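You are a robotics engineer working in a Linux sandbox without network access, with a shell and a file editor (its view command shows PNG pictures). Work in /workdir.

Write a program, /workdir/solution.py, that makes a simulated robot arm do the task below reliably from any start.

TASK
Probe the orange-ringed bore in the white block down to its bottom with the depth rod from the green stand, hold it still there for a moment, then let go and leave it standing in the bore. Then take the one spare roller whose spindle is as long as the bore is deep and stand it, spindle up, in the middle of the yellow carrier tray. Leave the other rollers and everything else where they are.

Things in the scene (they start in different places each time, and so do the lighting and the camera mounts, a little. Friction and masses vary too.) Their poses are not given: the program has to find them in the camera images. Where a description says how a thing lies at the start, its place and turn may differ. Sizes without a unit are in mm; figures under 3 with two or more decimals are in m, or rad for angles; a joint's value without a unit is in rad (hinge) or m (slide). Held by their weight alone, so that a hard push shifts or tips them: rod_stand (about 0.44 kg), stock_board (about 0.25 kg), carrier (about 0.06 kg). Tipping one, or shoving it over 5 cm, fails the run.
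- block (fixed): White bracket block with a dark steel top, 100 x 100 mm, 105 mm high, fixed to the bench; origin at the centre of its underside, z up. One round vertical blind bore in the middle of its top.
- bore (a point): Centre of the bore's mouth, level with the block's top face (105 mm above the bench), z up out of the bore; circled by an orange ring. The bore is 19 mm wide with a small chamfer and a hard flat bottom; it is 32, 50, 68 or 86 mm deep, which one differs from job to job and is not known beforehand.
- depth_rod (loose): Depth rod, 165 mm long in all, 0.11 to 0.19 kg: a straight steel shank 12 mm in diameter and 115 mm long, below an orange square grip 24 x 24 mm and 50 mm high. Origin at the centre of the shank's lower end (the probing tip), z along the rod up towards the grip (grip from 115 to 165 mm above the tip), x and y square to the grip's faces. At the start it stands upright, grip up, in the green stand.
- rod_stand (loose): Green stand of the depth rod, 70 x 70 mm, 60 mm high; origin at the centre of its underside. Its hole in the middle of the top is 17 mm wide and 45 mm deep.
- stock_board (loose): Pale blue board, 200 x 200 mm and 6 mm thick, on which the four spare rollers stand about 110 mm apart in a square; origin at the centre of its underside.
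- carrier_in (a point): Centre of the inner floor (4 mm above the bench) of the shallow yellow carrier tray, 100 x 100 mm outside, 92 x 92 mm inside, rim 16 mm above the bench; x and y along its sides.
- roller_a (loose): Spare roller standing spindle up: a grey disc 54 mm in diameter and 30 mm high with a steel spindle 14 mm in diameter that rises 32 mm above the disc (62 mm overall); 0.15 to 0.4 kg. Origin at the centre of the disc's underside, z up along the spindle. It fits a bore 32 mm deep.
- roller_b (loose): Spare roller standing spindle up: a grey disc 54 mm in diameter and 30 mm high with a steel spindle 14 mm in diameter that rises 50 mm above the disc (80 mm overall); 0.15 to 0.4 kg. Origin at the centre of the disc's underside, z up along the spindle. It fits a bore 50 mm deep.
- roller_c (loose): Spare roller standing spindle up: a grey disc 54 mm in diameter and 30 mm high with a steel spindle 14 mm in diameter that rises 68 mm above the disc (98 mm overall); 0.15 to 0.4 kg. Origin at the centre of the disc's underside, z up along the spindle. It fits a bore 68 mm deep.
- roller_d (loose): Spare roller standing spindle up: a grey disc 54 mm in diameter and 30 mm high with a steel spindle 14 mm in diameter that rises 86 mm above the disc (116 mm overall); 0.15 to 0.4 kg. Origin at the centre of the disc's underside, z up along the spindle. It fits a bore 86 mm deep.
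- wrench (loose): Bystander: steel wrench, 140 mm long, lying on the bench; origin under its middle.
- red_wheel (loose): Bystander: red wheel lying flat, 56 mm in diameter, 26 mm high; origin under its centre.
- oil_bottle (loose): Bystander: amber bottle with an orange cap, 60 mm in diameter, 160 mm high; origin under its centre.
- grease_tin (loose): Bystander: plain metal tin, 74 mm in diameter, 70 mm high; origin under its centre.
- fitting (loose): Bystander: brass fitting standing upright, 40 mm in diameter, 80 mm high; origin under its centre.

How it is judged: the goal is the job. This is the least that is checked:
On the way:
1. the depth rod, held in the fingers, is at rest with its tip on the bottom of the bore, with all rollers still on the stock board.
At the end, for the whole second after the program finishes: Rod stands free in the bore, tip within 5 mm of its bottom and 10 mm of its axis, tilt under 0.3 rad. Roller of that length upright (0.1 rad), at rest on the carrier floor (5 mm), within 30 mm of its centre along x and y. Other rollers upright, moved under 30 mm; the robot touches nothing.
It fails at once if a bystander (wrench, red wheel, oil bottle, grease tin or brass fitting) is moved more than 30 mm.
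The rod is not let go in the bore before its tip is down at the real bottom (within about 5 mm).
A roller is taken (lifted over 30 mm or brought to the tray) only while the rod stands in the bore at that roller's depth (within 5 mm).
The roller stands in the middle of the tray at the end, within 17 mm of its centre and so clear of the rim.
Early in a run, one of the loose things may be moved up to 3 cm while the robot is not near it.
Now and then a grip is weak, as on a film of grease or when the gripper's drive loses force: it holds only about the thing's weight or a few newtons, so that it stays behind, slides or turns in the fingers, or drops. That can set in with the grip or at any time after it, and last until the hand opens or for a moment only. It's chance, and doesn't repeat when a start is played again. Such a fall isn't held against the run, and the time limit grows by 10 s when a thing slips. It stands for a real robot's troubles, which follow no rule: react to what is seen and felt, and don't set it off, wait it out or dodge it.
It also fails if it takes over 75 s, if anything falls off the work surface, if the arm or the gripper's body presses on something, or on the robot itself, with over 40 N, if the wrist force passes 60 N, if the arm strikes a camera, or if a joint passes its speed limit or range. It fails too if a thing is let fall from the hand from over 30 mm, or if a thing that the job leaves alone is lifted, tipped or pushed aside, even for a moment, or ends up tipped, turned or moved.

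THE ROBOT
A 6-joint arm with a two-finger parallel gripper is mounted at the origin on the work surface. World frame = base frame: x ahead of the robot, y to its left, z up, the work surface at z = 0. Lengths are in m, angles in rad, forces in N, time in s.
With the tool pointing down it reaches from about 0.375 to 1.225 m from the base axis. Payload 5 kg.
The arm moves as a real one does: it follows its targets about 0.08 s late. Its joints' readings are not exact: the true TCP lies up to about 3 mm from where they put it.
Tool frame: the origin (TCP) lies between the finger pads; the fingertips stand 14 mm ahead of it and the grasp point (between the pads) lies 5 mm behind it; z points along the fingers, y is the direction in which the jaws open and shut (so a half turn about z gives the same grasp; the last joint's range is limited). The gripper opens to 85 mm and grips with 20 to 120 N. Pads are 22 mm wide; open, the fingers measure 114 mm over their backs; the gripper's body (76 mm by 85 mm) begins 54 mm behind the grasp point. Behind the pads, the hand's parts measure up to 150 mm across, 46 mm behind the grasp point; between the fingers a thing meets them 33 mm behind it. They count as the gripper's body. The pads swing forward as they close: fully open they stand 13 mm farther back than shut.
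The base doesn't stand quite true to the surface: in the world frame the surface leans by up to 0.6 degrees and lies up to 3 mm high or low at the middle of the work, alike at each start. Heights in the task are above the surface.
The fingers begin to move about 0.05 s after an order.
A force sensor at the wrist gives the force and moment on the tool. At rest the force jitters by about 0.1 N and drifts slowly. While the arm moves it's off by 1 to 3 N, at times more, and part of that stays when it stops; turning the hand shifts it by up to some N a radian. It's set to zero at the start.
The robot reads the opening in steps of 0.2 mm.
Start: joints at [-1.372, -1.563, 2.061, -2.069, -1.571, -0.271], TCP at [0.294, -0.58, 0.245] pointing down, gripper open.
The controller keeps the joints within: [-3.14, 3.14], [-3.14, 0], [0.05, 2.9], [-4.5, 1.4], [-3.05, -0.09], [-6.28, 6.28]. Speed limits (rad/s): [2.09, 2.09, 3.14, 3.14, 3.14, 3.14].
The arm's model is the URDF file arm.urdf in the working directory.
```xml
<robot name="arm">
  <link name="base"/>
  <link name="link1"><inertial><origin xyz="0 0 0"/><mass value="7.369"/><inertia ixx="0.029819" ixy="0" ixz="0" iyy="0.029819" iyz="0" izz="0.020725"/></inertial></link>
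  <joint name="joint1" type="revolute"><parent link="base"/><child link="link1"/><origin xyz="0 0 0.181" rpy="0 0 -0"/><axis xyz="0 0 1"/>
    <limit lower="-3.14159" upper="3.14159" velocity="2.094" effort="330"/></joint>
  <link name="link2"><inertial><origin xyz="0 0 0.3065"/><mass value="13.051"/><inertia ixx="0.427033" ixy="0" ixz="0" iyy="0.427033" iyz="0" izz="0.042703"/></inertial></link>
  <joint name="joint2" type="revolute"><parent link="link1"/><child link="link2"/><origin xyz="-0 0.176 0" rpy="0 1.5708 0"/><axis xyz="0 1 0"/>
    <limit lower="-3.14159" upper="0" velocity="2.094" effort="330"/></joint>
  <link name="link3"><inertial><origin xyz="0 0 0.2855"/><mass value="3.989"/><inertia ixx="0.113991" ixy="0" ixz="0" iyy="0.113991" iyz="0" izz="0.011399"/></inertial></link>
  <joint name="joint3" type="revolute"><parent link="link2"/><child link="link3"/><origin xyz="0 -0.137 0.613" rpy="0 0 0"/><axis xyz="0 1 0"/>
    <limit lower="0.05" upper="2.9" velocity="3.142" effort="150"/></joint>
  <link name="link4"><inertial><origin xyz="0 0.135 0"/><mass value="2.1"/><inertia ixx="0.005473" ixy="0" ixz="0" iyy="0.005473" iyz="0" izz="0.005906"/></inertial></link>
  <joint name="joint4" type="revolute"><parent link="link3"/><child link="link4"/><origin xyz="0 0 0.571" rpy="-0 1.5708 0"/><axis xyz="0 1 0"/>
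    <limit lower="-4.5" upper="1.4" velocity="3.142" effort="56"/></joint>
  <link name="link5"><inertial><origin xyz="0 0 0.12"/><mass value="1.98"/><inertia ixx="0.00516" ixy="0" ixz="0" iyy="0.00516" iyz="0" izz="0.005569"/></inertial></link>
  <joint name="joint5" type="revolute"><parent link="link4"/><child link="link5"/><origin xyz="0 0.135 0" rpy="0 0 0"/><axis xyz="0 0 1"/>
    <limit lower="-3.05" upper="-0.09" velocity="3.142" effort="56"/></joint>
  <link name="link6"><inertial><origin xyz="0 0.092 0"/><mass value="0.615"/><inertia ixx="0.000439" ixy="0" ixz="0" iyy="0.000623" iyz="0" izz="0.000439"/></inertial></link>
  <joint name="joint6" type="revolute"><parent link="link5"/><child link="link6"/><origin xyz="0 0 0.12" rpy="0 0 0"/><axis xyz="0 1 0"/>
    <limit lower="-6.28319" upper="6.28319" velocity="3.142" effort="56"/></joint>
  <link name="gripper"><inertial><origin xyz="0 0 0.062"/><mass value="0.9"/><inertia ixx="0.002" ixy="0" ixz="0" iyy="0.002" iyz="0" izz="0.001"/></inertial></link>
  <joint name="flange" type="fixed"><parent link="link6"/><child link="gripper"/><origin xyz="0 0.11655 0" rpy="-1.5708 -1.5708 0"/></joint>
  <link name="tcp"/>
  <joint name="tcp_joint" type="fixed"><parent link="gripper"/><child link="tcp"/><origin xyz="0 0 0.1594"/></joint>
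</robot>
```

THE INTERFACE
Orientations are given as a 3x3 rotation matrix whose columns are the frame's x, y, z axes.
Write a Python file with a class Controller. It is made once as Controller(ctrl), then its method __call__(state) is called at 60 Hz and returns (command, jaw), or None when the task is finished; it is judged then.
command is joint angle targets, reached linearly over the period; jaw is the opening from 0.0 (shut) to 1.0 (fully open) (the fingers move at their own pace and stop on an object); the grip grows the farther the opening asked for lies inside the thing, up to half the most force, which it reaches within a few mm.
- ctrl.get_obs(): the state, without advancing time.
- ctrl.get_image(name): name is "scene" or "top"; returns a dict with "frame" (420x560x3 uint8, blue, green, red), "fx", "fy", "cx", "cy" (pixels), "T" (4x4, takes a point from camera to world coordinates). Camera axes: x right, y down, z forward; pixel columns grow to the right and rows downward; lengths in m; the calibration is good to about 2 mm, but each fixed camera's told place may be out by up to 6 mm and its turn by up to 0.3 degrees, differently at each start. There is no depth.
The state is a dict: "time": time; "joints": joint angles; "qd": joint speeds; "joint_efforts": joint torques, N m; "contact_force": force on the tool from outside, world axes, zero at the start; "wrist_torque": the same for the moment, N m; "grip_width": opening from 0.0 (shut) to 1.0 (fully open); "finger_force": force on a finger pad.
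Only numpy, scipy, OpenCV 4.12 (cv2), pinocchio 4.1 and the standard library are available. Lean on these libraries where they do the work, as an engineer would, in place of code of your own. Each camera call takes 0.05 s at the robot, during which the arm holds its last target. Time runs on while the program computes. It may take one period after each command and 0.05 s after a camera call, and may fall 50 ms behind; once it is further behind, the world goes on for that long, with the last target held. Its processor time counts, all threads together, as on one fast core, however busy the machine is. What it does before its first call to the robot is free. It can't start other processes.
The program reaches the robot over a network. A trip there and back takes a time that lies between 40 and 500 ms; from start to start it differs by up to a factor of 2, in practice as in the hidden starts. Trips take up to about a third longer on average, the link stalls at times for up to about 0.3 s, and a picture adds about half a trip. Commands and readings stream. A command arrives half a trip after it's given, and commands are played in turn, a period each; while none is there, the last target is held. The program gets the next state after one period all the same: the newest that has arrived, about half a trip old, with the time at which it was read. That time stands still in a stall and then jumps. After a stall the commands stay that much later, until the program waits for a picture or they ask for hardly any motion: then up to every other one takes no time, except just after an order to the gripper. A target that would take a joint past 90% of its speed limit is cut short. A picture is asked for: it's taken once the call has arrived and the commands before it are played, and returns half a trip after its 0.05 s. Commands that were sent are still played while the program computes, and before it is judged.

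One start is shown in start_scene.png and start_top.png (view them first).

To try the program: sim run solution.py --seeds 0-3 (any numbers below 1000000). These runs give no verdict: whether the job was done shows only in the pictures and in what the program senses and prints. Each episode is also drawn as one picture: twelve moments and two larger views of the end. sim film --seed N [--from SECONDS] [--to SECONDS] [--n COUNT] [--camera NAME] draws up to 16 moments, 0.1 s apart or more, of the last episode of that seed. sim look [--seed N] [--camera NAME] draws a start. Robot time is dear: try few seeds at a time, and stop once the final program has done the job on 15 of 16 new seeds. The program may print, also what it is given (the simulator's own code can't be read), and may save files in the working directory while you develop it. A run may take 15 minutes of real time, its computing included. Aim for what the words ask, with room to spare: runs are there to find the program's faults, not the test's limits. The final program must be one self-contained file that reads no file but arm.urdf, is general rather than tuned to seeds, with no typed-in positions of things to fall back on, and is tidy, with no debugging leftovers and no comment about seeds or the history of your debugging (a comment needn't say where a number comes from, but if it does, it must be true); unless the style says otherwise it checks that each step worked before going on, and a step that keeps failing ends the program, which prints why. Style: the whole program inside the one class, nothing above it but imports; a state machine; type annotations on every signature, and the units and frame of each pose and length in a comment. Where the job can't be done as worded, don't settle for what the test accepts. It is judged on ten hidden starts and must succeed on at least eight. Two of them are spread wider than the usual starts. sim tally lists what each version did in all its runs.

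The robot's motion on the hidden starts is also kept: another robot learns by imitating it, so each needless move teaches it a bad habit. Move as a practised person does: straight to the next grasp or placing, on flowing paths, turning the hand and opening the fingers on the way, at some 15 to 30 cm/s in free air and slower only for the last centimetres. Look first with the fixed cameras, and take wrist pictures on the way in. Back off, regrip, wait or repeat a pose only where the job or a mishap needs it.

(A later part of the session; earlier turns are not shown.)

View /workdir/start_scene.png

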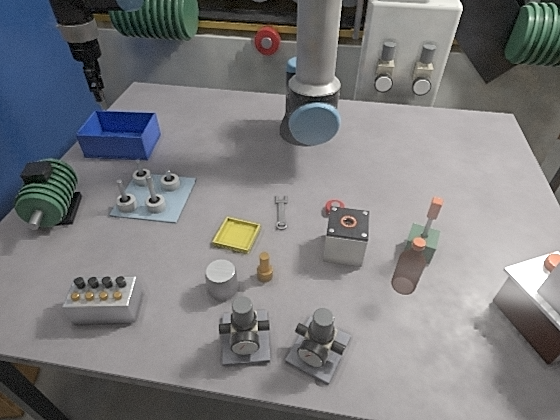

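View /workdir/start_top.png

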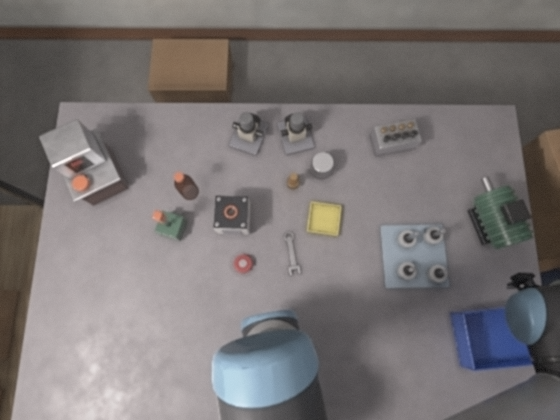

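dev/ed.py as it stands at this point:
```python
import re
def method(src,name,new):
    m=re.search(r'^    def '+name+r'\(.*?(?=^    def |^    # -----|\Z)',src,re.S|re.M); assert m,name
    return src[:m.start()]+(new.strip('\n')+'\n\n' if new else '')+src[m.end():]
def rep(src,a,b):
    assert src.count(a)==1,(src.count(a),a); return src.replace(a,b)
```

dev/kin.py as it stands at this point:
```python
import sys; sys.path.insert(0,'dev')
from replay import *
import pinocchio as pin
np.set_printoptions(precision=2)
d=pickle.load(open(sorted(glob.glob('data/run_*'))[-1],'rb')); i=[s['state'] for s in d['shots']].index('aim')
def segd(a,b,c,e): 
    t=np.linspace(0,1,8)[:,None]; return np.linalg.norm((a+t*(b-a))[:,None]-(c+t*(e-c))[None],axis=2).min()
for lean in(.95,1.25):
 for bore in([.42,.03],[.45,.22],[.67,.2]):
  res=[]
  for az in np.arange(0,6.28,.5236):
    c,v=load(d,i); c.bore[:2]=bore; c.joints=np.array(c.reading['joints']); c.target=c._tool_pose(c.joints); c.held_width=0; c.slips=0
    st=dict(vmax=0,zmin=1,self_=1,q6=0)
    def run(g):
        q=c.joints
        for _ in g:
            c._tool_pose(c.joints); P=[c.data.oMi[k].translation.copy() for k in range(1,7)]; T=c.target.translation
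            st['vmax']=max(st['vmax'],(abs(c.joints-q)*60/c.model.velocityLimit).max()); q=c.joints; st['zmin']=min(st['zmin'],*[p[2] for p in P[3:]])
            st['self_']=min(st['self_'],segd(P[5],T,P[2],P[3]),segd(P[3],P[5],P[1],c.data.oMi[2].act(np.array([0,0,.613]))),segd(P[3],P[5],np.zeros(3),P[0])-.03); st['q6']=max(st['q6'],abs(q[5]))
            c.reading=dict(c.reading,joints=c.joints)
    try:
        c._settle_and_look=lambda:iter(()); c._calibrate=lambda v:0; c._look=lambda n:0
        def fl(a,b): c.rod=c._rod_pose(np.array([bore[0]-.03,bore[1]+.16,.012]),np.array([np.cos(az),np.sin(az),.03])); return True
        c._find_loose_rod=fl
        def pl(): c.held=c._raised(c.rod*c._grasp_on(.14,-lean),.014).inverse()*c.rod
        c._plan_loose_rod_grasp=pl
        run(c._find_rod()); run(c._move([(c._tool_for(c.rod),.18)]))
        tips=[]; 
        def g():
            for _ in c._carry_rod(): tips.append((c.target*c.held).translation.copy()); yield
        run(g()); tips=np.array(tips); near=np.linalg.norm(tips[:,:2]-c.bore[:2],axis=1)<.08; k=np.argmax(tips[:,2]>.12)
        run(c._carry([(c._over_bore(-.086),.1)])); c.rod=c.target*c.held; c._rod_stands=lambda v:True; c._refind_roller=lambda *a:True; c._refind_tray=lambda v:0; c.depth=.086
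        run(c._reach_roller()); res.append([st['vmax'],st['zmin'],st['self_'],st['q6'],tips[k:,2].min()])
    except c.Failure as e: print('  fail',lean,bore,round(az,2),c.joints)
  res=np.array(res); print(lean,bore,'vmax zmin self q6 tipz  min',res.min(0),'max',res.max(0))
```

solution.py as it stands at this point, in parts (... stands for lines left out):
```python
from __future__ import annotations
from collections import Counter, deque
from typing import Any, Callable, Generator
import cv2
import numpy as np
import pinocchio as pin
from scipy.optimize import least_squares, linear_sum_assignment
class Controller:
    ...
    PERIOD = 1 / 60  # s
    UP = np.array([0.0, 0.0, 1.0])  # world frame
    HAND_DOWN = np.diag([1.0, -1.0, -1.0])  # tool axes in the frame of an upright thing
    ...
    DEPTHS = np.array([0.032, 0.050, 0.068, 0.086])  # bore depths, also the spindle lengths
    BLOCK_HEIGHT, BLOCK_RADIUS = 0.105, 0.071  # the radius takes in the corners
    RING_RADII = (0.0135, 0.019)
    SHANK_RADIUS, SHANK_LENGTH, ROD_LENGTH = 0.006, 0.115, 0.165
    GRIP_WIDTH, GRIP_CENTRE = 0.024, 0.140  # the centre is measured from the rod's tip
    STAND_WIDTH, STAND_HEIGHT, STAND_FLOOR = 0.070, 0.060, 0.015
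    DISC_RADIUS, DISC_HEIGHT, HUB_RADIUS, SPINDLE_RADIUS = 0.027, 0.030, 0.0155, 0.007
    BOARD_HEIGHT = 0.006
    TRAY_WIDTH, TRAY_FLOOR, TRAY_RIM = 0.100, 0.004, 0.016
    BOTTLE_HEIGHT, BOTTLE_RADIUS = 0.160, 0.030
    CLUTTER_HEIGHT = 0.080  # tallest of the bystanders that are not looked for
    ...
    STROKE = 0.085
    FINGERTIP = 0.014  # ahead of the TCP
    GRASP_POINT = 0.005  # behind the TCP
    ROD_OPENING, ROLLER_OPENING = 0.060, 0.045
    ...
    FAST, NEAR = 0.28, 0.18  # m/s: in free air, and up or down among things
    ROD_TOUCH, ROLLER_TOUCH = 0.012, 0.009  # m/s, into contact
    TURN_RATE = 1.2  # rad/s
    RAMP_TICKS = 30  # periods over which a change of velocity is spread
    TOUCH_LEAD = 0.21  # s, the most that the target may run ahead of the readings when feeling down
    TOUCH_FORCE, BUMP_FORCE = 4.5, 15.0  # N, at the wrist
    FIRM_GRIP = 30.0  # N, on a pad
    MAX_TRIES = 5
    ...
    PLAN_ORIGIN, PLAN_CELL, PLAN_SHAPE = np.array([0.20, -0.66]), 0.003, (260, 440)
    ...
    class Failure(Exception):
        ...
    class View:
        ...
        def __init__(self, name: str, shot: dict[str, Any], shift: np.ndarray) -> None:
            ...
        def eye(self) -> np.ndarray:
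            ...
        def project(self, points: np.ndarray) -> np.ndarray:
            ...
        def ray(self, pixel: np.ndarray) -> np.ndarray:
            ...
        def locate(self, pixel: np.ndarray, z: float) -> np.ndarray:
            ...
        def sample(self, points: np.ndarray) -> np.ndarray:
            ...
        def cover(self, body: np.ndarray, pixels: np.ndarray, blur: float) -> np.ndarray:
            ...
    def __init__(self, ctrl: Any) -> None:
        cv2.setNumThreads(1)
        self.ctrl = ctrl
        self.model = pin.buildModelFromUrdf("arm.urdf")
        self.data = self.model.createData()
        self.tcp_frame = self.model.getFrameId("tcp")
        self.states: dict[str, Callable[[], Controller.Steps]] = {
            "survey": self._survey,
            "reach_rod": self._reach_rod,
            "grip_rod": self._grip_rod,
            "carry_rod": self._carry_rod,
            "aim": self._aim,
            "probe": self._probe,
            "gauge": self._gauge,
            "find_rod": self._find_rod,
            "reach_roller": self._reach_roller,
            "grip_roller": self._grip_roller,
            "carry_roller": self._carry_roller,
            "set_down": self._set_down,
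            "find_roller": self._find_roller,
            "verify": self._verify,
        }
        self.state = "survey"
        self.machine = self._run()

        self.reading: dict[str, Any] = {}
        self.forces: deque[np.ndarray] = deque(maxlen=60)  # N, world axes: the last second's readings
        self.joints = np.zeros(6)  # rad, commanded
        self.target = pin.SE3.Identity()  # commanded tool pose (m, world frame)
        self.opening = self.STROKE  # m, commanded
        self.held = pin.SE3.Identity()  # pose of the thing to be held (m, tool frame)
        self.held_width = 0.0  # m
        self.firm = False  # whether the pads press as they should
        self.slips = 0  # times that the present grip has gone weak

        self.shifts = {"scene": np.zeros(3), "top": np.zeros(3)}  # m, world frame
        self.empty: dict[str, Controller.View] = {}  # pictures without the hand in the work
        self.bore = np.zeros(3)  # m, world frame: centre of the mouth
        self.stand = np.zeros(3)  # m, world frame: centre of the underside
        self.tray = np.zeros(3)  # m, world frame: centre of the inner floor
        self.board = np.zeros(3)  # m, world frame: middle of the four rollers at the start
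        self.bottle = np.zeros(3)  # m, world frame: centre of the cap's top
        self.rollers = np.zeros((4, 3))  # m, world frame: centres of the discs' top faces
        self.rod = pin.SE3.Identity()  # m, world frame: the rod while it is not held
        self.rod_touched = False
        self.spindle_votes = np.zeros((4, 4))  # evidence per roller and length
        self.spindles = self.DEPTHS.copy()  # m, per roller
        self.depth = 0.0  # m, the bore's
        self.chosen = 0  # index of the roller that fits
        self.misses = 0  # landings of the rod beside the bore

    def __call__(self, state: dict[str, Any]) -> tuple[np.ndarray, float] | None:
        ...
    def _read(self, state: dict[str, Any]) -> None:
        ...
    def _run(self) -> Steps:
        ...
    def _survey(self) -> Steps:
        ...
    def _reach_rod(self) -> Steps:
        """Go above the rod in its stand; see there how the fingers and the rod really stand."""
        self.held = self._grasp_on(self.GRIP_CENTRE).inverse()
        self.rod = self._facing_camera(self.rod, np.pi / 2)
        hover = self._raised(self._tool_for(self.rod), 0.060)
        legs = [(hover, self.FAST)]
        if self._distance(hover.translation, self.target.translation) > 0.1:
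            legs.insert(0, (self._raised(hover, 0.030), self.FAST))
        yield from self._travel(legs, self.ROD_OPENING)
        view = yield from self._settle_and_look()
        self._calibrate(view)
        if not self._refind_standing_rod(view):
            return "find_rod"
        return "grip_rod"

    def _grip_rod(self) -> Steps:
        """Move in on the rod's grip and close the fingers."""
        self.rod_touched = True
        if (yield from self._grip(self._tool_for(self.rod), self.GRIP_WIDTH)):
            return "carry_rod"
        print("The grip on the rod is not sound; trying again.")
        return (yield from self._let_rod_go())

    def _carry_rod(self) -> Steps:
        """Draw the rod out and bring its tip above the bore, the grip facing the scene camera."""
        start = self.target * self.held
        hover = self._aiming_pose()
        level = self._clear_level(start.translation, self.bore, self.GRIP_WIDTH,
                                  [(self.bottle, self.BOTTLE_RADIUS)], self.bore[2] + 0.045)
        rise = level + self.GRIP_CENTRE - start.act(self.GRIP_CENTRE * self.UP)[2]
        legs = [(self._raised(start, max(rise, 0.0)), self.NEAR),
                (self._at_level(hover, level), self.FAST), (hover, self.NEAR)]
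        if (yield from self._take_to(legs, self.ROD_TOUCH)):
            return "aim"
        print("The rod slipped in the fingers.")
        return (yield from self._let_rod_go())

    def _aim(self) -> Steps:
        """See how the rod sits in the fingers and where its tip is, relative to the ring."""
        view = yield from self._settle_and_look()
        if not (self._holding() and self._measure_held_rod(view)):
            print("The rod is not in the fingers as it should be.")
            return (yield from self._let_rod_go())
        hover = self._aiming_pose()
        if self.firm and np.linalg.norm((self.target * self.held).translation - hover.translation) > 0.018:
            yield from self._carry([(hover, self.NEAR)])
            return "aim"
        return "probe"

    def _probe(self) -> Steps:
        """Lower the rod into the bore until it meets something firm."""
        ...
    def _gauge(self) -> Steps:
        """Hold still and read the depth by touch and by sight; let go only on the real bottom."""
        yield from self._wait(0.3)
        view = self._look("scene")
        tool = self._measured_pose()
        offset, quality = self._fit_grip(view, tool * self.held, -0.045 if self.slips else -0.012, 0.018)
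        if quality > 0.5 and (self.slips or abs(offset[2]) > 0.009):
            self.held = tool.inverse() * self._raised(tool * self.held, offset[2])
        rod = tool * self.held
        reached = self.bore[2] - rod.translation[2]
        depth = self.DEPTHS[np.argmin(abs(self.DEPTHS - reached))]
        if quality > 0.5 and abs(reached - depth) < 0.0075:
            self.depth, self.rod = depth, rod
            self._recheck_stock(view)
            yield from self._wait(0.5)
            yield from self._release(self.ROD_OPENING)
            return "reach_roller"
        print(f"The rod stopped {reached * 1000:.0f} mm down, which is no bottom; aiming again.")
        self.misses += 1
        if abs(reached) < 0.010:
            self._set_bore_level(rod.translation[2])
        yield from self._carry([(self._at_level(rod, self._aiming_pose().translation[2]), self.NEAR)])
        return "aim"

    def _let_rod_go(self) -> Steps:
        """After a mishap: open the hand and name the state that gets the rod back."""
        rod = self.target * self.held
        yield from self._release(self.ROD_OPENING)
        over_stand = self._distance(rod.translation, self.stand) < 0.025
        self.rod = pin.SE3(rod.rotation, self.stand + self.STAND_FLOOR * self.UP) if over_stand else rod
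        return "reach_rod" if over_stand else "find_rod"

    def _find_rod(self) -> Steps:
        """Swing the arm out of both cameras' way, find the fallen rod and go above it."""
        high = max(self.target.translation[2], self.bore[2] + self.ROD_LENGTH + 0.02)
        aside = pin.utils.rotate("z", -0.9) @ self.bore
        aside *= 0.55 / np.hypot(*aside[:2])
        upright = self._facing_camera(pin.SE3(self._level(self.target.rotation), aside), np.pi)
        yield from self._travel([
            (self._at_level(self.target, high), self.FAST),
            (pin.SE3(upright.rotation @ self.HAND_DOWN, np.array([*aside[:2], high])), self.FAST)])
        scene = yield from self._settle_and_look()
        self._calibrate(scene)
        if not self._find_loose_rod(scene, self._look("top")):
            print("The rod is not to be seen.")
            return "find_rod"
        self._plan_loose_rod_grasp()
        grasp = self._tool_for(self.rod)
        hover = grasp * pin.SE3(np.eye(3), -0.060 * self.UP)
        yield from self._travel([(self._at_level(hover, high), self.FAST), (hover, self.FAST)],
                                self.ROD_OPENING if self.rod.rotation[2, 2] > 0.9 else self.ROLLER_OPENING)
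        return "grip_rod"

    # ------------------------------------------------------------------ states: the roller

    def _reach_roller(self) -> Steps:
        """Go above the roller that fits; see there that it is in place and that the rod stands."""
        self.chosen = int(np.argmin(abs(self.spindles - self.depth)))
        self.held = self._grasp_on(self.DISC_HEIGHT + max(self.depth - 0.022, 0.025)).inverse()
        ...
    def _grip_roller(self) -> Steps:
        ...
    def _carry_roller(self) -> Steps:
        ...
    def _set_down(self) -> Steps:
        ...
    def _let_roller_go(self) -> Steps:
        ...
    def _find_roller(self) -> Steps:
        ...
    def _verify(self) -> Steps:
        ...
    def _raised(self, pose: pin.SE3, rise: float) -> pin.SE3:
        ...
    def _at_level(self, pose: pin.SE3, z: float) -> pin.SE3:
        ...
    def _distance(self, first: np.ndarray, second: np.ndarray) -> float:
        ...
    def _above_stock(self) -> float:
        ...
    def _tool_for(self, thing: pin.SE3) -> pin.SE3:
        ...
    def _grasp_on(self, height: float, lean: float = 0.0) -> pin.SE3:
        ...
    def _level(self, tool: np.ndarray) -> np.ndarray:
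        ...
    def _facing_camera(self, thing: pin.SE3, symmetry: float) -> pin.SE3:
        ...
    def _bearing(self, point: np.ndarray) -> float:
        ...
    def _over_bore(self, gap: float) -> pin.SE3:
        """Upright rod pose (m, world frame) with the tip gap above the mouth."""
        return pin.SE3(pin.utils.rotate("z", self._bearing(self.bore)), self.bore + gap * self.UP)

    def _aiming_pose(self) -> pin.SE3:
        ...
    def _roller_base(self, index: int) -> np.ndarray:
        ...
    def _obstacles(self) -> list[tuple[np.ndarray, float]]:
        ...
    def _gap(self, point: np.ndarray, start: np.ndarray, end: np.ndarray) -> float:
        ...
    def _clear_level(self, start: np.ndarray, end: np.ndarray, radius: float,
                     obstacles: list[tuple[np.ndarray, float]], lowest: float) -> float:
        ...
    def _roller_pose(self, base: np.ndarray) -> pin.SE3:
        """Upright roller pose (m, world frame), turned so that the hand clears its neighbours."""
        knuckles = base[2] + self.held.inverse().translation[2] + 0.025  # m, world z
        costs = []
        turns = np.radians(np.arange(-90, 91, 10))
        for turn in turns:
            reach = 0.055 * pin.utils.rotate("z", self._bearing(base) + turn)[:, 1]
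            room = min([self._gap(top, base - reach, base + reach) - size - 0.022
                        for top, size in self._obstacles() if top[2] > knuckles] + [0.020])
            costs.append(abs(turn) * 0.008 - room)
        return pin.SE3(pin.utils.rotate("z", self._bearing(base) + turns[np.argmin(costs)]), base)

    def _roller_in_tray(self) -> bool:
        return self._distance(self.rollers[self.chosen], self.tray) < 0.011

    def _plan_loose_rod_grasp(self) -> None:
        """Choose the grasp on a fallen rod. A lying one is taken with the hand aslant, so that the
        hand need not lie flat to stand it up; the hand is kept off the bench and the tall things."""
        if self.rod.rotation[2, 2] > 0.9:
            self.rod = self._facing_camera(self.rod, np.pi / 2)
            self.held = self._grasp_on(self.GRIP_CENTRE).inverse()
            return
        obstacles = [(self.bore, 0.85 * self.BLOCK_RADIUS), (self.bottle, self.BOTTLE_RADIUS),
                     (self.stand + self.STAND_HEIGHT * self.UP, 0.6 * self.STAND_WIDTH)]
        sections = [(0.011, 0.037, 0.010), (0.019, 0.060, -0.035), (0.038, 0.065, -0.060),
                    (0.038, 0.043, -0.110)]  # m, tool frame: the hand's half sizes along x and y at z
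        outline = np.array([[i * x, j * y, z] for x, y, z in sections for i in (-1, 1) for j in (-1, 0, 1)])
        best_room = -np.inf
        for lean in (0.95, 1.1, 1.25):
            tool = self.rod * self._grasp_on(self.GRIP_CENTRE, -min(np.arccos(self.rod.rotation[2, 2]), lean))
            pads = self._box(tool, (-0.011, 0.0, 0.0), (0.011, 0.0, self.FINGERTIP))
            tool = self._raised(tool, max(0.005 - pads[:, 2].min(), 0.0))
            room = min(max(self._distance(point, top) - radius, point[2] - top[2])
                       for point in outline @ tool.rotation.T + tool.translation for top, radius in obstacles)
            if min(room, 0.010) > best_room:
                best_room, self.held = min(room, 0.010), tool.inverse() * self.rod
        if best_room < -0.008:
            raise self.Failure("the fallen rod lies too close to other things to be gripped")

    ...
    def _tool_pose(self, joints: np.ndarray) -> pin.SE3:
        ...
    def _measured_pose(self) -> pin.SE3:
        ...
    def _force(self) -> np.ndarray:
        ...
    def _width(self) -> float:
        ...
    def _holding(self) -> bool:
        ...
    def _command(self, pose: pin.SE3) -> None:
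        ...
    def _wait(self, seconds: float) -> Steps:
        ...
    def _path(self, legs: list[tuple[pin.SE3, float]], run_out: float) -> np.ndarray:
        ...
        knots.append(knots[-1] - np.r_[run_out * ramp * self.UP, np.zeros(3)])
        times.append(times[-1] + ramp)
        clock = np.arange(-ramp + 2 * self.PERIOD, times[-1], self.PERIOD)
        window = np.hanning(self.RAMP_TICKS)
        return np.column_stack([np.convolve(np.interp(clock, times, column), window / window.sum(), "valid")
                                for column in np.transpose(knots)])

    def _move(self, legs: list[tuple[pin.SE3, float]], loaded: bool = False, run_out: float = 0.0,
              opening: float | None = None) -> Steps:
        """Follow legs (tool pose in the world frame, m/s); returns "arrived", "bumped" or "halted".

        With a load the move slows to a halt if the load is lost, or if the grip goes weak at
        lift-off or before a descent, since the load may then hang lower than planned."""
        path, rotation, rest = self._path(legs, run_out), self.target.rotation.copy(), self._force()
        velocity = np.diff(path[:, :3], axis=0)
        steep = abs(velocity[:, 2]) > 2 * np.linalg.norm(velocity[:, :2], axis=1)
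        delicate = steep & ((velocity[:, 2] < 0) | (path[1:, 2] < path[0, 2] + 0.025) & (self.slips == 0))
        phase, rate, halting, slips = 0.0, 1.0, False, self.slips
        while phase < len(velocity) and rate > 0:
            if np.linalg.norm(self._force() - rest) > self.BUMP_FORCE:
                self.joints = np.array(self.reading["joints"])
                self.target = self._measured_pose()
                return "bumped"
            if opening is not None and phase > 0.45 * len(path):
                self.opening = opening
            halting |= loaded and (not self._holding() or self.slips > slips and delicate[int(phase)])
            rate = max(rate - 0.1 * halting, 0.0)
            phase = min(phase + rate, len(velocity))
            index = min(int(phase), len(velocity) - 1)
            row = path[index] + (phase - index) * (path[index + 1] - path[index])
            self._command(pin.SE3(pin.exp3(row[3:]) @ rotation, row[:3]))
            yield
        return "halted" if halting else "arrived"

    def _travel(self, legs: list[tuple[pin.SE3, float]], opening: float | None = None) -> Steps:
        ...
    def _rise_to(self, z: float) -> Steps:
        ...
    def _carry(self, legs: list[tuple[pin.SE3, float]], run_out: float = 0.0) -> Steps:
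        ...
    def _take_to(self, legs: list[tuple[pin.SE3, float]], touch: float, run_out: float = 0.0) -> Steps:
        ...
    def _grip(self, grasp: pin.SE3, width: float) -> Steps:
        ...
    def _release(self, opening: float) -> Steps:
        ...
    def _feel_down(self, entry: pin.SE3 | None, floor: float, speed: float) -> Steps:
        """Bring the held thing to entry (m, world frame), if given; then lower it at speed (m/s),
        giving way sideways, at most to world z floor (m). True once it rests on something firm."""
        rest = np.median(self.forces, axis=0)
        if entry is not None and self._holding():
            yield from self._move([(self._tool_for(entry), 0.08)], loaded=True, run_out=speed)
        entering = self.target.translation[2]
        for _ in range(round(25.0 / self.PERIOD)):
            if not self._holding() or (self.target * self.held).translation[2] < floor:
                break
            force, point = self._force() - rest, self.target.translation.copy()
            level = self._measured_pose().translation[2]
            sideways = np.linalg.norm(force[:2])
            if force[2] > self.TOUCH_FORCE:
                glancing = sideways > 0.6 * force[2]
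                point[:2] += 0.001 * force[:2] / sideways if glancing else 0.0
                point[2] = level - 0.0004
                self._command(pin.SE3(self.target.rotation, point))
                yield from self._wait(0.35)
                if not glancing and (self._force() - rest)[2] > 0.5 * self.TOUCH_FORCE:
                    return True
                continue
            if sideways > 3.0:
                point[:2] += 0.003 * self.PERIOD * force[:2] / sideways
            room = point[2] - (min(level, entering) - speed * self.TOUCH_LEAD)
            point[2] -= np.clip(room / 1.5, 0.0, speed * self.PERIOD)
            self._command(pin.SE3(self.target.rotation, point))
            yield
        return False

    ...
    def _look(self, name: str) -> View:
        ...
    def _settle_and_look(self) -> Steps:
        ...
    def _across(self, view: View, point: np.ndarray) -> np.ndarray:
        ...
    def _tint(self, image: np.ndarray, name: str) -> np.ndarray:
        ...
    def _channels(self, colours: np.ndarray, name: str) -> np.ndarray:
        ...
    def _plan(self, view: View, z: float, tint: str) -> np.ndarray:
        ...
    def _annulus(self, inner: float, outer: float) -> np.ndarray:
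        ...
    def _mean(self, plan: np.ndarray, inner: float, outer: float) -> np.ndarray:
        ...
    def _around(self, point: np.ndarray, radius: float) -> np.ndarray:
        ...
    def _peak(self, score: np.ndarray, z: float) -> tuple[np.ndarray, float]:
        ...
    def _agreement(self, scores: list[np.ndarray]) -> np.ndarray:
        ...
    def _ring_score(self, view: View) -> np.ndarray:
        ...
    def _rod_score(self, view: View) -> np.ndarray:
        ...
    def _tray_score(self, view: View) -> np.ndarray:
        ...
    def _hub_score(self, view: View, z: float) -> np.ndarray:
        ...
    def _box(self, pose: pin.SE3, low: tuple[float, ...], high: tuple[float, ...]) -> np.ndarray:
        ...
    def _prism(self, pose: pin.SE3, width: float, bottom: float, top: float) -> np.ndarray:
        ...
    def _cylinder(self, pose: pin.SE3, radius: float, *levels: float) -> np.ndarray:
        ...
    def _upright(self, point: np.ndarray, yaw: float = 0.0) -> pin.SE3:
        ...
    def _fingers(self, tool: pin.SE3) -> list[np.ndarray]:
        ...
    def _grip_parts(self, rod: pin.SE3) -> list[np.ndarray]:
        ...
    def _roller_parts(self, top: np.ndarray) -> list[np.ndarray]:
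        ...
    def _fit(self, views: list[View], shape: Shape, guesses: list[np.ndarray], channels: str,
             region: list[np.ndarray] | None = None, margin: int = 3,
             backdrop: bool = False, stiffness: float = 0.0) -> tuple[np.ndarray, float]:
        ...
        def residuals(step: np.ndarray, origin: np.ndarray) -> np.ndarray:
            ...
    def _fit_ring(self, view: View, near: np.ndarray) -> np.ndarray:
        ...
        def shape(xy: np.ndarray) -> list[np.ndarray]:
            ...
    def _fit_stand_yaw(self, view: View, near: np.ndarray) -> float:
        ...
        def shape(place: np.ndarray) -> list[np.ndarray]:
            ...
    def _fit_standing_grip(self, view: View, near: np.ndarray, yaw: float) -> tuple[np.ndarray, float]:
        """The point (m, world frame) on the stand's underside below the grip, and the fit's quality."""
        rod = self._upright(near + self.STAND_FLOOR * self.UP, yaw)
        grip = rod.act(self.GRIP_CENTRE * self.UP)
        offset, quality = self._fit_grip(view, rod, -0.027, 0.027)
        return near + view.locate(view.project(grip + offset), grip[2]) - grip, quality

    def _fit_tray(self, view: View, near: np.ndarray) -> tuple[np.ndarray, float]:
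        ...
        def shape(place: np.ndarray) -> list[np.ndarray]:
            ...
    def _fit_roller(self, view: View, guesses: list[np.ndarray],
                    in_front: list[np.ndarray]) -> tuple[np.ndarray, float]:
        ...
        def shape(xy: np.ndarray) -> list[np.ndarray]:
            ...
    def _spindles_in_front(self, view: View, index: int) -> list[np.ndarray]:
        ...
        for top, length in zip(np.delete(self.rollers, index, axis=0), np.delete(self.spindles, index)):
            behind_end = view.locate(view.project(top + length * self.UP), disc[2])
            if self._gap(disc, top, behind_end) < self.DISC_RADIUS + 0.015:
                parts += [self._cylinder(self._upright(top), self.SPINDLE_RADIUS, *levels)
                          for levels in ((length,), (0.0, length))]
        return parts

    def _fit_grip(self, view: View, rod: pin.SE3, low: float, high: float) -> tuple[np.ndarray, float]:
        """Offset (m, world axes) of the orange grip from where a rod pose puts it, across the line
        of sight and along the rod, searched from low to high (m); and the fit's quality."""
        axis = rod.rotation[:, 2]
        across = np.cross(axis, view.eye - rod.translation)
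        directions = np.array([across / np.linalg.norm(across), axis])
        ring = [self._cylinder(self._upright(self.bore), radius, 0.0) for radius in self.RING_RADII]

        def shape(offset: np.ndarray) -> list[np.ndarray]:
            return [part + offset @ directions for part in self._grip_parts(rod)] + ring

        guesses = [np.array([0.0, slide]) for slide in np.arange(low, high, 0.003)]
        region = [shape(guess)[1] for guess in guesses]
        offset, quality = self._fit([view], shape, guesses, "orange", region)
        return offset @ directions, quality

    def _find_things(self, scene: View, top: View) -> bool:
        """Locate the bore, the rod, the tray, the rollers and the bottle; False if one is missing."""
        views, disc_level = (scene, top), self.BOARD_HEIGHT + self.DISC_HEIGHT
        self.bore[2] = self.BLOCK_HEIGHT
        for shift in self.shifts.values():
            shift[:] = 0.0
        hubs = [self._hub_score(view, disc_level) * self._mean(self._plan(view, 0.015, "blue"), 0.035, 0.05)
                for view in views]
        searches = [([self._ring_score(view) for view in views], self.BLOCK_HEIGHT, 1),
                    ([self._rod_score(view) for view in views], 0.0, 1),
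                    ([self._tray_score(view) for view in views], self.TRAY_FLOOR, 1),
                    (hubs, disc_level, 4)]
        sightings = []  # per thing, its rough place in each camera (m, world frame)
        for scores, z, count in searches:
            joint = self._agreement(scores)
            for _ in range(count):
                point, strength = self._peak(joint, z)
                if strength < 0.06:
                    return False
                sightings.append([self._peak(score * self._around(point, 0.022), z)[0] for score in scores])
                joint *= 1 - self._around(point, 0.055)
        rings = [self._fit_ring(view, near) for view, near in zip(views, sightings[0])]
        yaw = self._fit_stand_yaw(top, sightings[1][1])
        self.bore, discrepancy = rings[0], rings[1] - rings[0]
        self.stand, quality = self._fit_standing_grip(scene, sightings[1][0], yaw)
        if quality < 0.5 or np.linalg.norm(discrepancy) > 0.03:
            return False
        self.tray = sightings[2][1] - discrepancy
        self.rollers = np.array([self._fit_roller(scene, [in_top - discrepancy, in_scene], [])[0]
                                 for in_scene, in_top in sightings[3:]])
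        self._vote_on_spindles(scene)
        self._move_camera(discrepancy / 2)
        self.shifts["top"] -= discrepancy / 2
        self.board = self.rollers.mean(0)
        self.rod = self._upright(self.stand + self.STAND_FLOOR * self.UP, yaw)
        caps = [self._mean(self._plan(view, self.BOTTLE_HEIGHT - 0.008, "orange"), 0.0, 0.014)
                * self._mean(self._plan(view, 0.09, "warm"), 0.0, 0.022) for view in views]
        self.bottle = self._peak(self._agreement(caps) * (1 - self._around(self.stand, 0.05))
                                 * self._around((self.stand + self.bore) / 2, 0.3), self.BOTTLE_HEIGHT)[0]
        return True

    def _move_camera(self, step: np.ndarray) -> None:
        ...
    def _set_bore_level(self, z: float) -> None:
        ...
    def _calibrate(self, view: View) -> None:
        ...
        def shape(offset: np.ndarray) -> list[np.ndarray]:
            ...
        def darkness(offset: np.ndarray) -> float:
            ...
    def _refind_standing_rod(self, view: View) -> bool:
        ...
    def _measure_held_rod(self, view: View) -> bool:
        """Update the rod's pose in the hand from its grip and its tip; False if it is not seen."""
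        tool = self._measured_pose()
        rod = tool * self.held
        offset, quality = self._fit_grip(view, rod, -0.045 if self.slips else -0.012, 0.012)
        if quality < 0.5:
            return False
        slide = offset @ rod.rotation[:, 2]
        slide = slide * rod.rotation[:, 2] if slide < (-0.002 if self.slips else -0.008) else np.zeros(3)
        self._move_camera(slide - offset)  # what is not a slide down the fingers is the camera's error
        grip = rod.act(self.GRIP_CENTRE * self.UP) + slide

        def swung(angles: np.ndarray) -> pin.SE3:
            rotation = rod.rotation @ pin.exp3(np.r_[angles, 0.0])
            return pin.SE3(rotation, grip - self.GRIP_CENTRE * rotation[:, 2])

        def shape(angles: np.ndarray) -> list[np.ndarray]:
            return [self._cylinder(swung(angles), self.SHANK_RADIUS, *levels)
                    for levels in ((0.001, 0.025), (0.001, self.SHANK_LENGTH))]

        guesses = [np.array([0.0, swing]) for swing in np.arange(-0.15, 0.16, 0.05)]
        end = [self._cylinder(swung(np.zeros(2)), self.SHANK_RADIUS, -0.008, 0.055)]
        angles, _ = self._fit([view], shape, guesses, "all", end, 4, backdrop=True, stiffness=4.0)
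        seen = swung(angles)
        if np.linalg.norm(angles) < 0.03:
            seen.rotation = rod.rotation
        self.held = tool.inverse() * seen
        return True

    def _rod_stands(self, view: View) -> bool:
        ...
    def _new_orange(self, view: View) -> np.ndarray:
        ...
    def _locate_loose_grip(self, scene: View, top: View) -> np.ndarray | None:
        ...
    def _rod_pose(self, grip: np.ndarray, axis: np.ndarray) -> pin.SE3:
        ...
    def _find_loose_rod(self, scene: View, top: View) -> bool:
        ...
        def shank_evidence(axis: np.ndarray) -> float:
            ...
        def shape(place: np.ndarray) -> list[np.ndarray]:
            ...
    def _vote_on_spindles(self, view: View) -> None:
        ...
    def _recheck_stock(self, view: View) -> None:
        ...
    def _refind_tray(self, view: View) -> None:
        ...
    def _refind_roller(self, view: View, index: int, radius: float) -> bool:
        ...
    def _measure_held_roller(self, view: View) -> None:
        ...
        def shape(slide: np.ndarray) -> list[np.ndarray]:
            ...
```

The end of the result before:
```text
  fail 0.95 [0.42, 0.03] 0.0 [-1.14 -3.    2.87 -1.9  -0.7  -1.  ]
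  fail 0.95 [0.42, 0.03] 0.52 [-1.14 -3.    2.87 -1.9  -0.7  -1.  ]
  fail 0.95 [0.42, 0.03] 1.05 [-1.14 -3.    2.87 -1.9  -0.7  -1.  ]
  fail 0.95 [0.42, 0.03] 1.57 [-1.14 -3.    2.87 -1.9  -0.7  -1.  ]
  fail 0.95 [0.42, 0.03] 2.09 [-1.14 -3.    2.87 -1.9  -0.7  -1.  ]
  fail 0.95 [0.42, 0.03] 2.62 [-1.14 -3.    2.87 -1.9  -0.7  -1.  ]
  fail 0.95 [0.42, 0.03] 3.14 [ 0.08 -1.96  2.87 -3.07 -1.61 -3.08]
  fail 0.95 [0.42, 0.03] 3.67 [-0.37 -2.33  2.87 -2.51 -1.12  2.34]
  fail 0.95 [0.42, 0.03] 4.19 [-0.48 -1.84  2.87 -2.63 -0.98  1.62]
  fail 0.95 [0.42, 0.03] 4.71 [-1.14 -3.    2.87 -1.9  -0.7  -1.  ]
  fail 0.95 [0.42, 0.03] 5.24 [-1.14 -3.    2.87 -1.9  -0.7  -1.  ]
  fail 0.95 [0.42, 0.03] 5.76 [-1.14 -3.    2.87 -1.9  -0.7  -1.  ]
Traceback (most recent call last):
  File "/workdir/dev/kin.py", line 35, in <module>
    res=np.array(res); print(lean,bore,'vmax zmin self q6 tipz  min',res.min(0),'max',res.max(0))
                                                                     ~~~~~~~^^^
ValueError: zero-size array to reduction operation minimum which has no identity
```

```bash
cd /workdir; cat > dev/e9.py <<'E'
from ed import *
s=open('solution.py').read()
s=method(s,'_command','''
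    def _solve(self, joints: np.ndarray, pose: pin.SE3) -> np.ndarray:
        """Joint angles (rad) for a tool pose (m, world frame) close to that of the given joints."""
        for _ in range(2):
            now = self._tool_pose(joints)
            error = np.r_[pose.translation - now.translation, pin.log3(pose.rotation @ now.rotation.T)]
            jacobian = pin.computeFrameJacobian(self.model, self.data, joints, self.tcp_frame,
                                                pin.LOCAL_WORLD_ALIGNED)
            joints = joints + np.linalg.solve(jacobian, error)
        return joints

    def _allowed(self, before: np.ndarray, after: np.ndarray, seconds: float, margin: float) -> bool:
        """Whether a step of the joints (rad) in a time (s) is well within their speed limits and
        keeps a margin (rad) from the ends of their ranges."""
        return bool(np.all(after > self.model.lowerPositionLimit + margin)
                    and np.all(after < self.model.upperPositionLimit - margin)
                    and np.all(abs(after - before) < 0.85 * self.model.velocityLimit * seconds))

    def _reachable(self, legs: list[tuple[pin.SE3, float]]) -> bool:
        """Whether the arm can follow legs (tool pose in the world frame, m/s) with room to spare."""
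        joints = self.joints
        for row in self._path(legs, 0.0)[::5]:
            before, joints = joints, self._solve(joints, self._on_path(row, self.target.rotation))
            if not self._allowed(before, joints, 4 * self.PERIOD, 0.12):
                return False
        return True

    def _command(self, pose: pin.SE3, seconds: float = PERIOD) -> None:
        """Set the joint targets for a tool pose (m, world frame) that lies a time (s) from the last."""
        joints = self._solve(self.joints, pose)
        if not self._allowed(self.joints, joints, seconds, 0.02):
            raise self.Failure("the pose is out of the arm's reach")
        self.joints, self.target = joints, pose
''')
s=rep(s,'''                self._command(pin.SE3(self.target.rotation, point))
                yield from self._wait(0.35)''','''                self._command(pin.SE3(self.target.rotation, point), self.TOUCH_LEAD)
                yield from self._wait(0.35)''')
s=rep(s,'''            row = path[index] + (phase - index) * (path[index + 1] - path[index])
            self._command(pin.SE3(pin.exp3(row[3:]) @ rotation, row[:3]))
''','''            row = path[index] + (phase - index) * (path[index + 1] - path[index])
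            self._command(self._on_path(row, rotation))
''')
s=rep(s,'''    def _move(self''','''    def _on_path(self, row: np.ndarray, rotation: np.ndarray) -> pin.SE3:
        """Tool pose (m, world frame) for a row of a path that began at a rotation."""
        return pin.SE3(pin.exp3(row[3:]) @ rotation, row[:3])

    def _move(self''')
s=method(s,'_carry_rod','''
    def _carry_rod(self) -> Steps:
        """Draw the rod out and bring its tip above the bore. The gap between the fingers is turned
        to the scene camera, or as near to it as the arm can manage with a slanting grasp."""
        start = self.target * self.held
        level = self._clear_level(start.translation, self.bore, self.GRIP_WIDTH,
                                  [(self.bottle, self.BOTTLE_RADIUS)], self.bore[2] + 0.045)
        rise = level + self.GRIP_CENTRE - start.act(self.GRIP_CENTRE * self.UP)[2]
        for turn in (0.0, 0.5, -0.5, 1.0, -1.0, 1.5, -1.5, 2.0, -2.0):
            self.rod_yaw = self._bearing(self.bore) + turn
            hover = self._aiming_pose()
            legs = [(self._raised(start, max(rise, 0.0)), self.NEAR),
                    (self._at_level(hover, level), self.FAST), (hover, self.NEAR)]
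            deepest = (self._over_bore(-self.DEPTHS[-1]), self.NEAR)
            if self._reachable([(self._tool_for(pose), speed) for pose, speed in [*legs, deepest]]):
                break
        else:
            raise self.Failure("the bore is out of reach with this grasp")
        if (yield from self._take_to(legs, self.ROD_TOUCH)):
            return "aim"
        print("The rod slipped in the fingers.")
        return (yield from self._let_rod_go())
''')
s=rep(s,'pin.SE3(pin.utils.rotate("z", self._bearing(self.bore)), self.bore + gap * self.UP)','self._upright(self.bore + gap * self.UP, self.rod_yaw)')
s=rep(s,'''        self.rod_touched = False
''','''        self.rod_yaw = 0.0  # rad, about the world's z: the rod's turn as it goes into the bore
        self.rod_touched = False
''')
s=method(s,'_find_rod','''
    def _find_rod(self) -> Steps:
        """Swing the arm out of both cameras' way, find the fallen rod and go above it."""
        high = max(self.target.translation[2], self.bore[2] + self.ROD_LENGTH + 0.02)
        aside = pin.exp3(-0.8 * self.UP) @ self.bore * 0.55 / np.hypot(*self.bore[:2])
        aside = pin.SE3(pin.exp3(self._bearing(aside) * self.UP) @ self.HAND_DOWN, aside)
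        yield from self._travel([(self._at_level(self.target, high), self.NEAR),
                                 (self._at_level(aside, high), self.FAST)], self.ROLLER_OPENING)
        scene = yield from self._settle_and_look()
        self._calibrate(scene)
        if not self._find_loose_rod(scene, self._look("top")):
            print("The rod is not to be seen.")
            return "find_rod"
        for grasp in self._loose_rod_grasps():
            hover = grasp * pin.SE3(np.eye(3), -0.060 * self.UP)
            legs = [(self._at_level(hover, high), self.FAST), (hover, self.FAST)]
            if self._reachable([*legs, (grasp, self.NEAR)]):
                self.held = grasp.inverse() * self.rod
                yield from self._travel(legs, self.ROD_OPENING)
                return "grip_rod"
        raise self.Failure("the fallen rod lies where the hand cannot get at it")
''')
s=method(s,'_plan_loose_rod_grasp','''
    def _loose_rod_grasps(self) -> list[pin.SE3]:
        """Tool poses (m, world frame) for gripping a fallen rod, best first. A lying rod is taken
        with the hand aslant, so that the hand need not lie flat to stand it up."""
        if self.rod.rotation[2, 2] > 0.9:
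            self.rod = self._facing_camera(self.rod)
            return [self.rod * self._grasp_on(self.GRIP_CENTRE)]
        obstacles = [(self.bore, 0.85 * self.BLOCK_RADIUS), (self.bottle, self.BOTTLE_RADIUS),
                     (self.stand + self.STAND_HEIGHT * self.UP, 0.6 * self.STAND_WIDTH)]
        sections = [(0.011, 0.044, 0.010), (0.019, 0.066, -0.035), (0.038, 0.068, -0.060),
                    (0.038, 0.043, -0.110)]  # m, tool frame: the hand's half sizes along x and y at z
        outline = np.array([[i * x, j * y, z] for x, y, z in sections for i in (-1, 1) for j in (-1, 0, 1)])
        grasps, rooms = [], []
        for lean in (0.9, 1.1, 1.3):
            tool = self.rod * self._grasp_on(self.GRIP_CENTRE, -min(np.arccos(self.rod.rotation[2, 2]), lean))
            pads = self._box(tool, (-0.011, 0.0, 0.0), (0.011, 0.0, self.FINGERTIP))
            grasps.append(self._raised(tool, max(0.005 - pads[:, 2].min(), 0.0)))
            rooms.append(min([0.010] + [max(self._distance(point, top) - radius, point[2] - top[2])
                                        for point in map(grasps[-1].act, outline) for top, radius in obstacles]))
        return [grasps[index] for index in np.argsort(np.negative(rooms), kind="stable") if rooms[index] > -0.012]
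''')
s=method(s,'_level','')
s=method(s,'_facing_camera','''
    def _facing_camera(self, rod: pin.SE3) -> pin.SE3:
        """Turn a rod pose (world frame) by quarters about its axis so that x points towards the
        scene camera as nearly as may be; the camera then sees between the fingers."""
        towards = rod.actInv(self.empty["scene"].eye)
        quarters = np.round(np.arctan2(towards[1], towards[0]) / (np.pi / 2))
        return rod * self._upright(np.zeros(3), quarters * np.pi / 2)
''')
s=rep(s,'self._facing_camera(self.rod, np.pi / 2)','self._facing_camera(self.rod)')
s=rep(s,'''    def _fit_grip(self, view: View, rod: pin.SE3, low: float, high: float)''','''    def _fit_grip(self, view: View, rod: pin.SE3, low: float, high: float,
                  in_front: list[np.ndarray])''')
s=rep(s,'''searched from low to high (m); and the fit's quality."""''','''searched from low to high (m); and the fit's quality. Convex
        bodies (m, world frame) in front may hide part of the grip."""''')
s=rep(s,'return [part + offset @ directions for part in self._grip_parts(rod)] + ring','return in_front + [part + offset @ directions for part in self._grip_parts(rod)] + ring')
s=rep(s,'region = [shape(guess)[1] for guess in guesses]','region = [self._grip_parts(rod)[1] + guess @ directions for guess in guesses]')
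s=rep(s,'-0.027, 0.027)','-0.027, 0.027, [])')
s=rep(s,'''        offset, quality = self._fit_grip(view, tool * self.held, -0.045 if self.slips else -0.012, 0.018)
''','''        offset, quality = self._fit_held_grip(view, tool)
''')
s=rep(s,'''        offset, quality = self._fit_grip(view, rod, -0.045 if self.slips else -0.012, 0.012)
''','''        offset, quality = self._fit_held_grip(view, tool)
''')
s=rep(s,'''    def _find_things(''','''    def _fit_held_grip(self, view: View, tool: pin.SE3) -> tuple[np.ndarray, float]:
        """Offset (m, world axes) of the grip from its place in the hand at a tool pose (m, world
        frame), and the fit's quality. Seen from aside, the nearer finger hides part of it."""
        aside = tool.rotation[:, 1] @ view.ray(view.project(tool.translation))
        in_front = self._fingers(tool)[int(aside < 0)::2] if abs(aside) > 0.15 else []
        return self._fit_grip(view, tool * self.held, -0.045 if self.slips else -0.015, 0.018, in_front)

    def _find_things(''')
s=s.replace('pin.utils.rotate("z", self._bearing(base) + turn)[:, 1]','self._upright(base, self._bearing(base) + turn).rotation[:, 1]').replace('pin.SE3(pin.utils.rotate("z", self._bearing(base) + turns[np.argmin(costs)]), base)','self._upright(base, self._bearing(base) + turns[np.argmin(costs)])')
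open('solution.py','w').write(s)
k=open('dev/kin.py').read()
k=k.replace("for lean in(.95,1.25):","for dx,dy in((-.03,.16),(-.1,.1)):").replace("[bore[0]-.03,bore[1]+.16,.012]","[bore[0]+dx,bore[1]+dy,.012]").replace("        def pl()","        #").replace("        c._plan_loose_rod_grasp=pl\n","").replace("lean,","dx,")
k=k.replace("c.bore[:2]=bore;","c.bore[:2]=bore; c.stand[:2]=c.bottle[:2]=[1,1];").replace("print('  fail',dx,bore,round(az,2),c.joints)","print('  fail',dx,bore,round(az,2),e)").replace("tips[k:,2].min()]","tips[k:,2].min(),c.rod_yaw-c._bearing(c.bore)]")
open('dev/kin.py','w').write(k)
E
python3 dev/e9.py; python3 dev/kin.py
```

```text
-0.03 [0.42, 0.03] vmax zmin self q6 tipz  min [ 0.37  0.21  0.14  1.54  0.12 -1.  ] max [0.82 0.27 0.18 4.78 0.12 1.  ]
  fail -0.03 [0.45, 0.22] 3.14 the pose is out of the arm's reach
-0.03 [0.45, 0.22] vmax zmin self q6 tipz  min [ 0.62  0.21  0.14  1.5   0.12 -0.5 ] max [0.66 0.24 0.17 3.03 0.12 0.  ]
  fail -0.03 [0.67, 0.2] 3.14 the pose is out of the arm's reach
-0.03 [0.67, 0.2] vmax zmin self q6 tipz  min [0.35 0.17 0.16 1.5  0.12 0.  ] max [0.66 0.24 0.17 2.88 0.12 0.  ]
  fail -0.1 [0.42, 0.03] 2.09 the fallen rod lies where the hand cannot get at it
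  fail -0.1 [0.42, 0.03] 2.62 the fallen rod lies where the hand cannot get at it
  fail -0.1 [0.42, 0.03] 3.14 the fallen rod lies where the hand cannot get at it
  fail -0.1 [0.42, 0.03] 3.67 the fallen rod lies where the hand cannot get at it
  fail -0.1 [0.42, 0.03] 4.19 the fallen rod lies where the hand cannot get at it
  fail -0.1 [0.42, 0.03] 4.71 the fallen rod lies where the hand cannot get at it
-0.1 [0.42, 0.03] vmax zmin self q6 tipz  min [0.53 0.23 0.16 2.31 0.12 1.  ] max [0.66 0.24 0.18 2.93 0.12 1.5 ]
  fail -0.1 [0.45, 0.22] 3.14 the pose is out of the arm's reach
  fail -0.1 [0.45, 0.22] 3.67 the pose is out of the arm's reach
  fail -0.1 [0.45, 0.22] 4.19 the pose is out of the arm's reach
  fail -0.1 [0.45, 0.22] 4.71 the pose is out of the arm's reach
  fail -0.1 [0.45, 0.22] 5.24 the pose is out of the arm's reach
  fail -0.1 [0.45, 0.22] 5.76 the pose is out of the arm's reach
-0.1 [0.45, 0.22] vmax zmin self q6 tipz  min [ 0.62  0.15  0.13  1.5   0.12 -0.5 ] max [0.74 0.24 0.17 2.   0.12 0.  ]
  fail -0.1 [0.67, 0.2] 3.14 the pose is out of the arm's reach
-0.1 [0.67, 0.2] vmax zmin self q6 tipz  min [ 0.35  0.12  0.14  1.5   0.12 -0.5 ] max [0.7  0.24 0.17 2.8  0.12 1.  ]
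```

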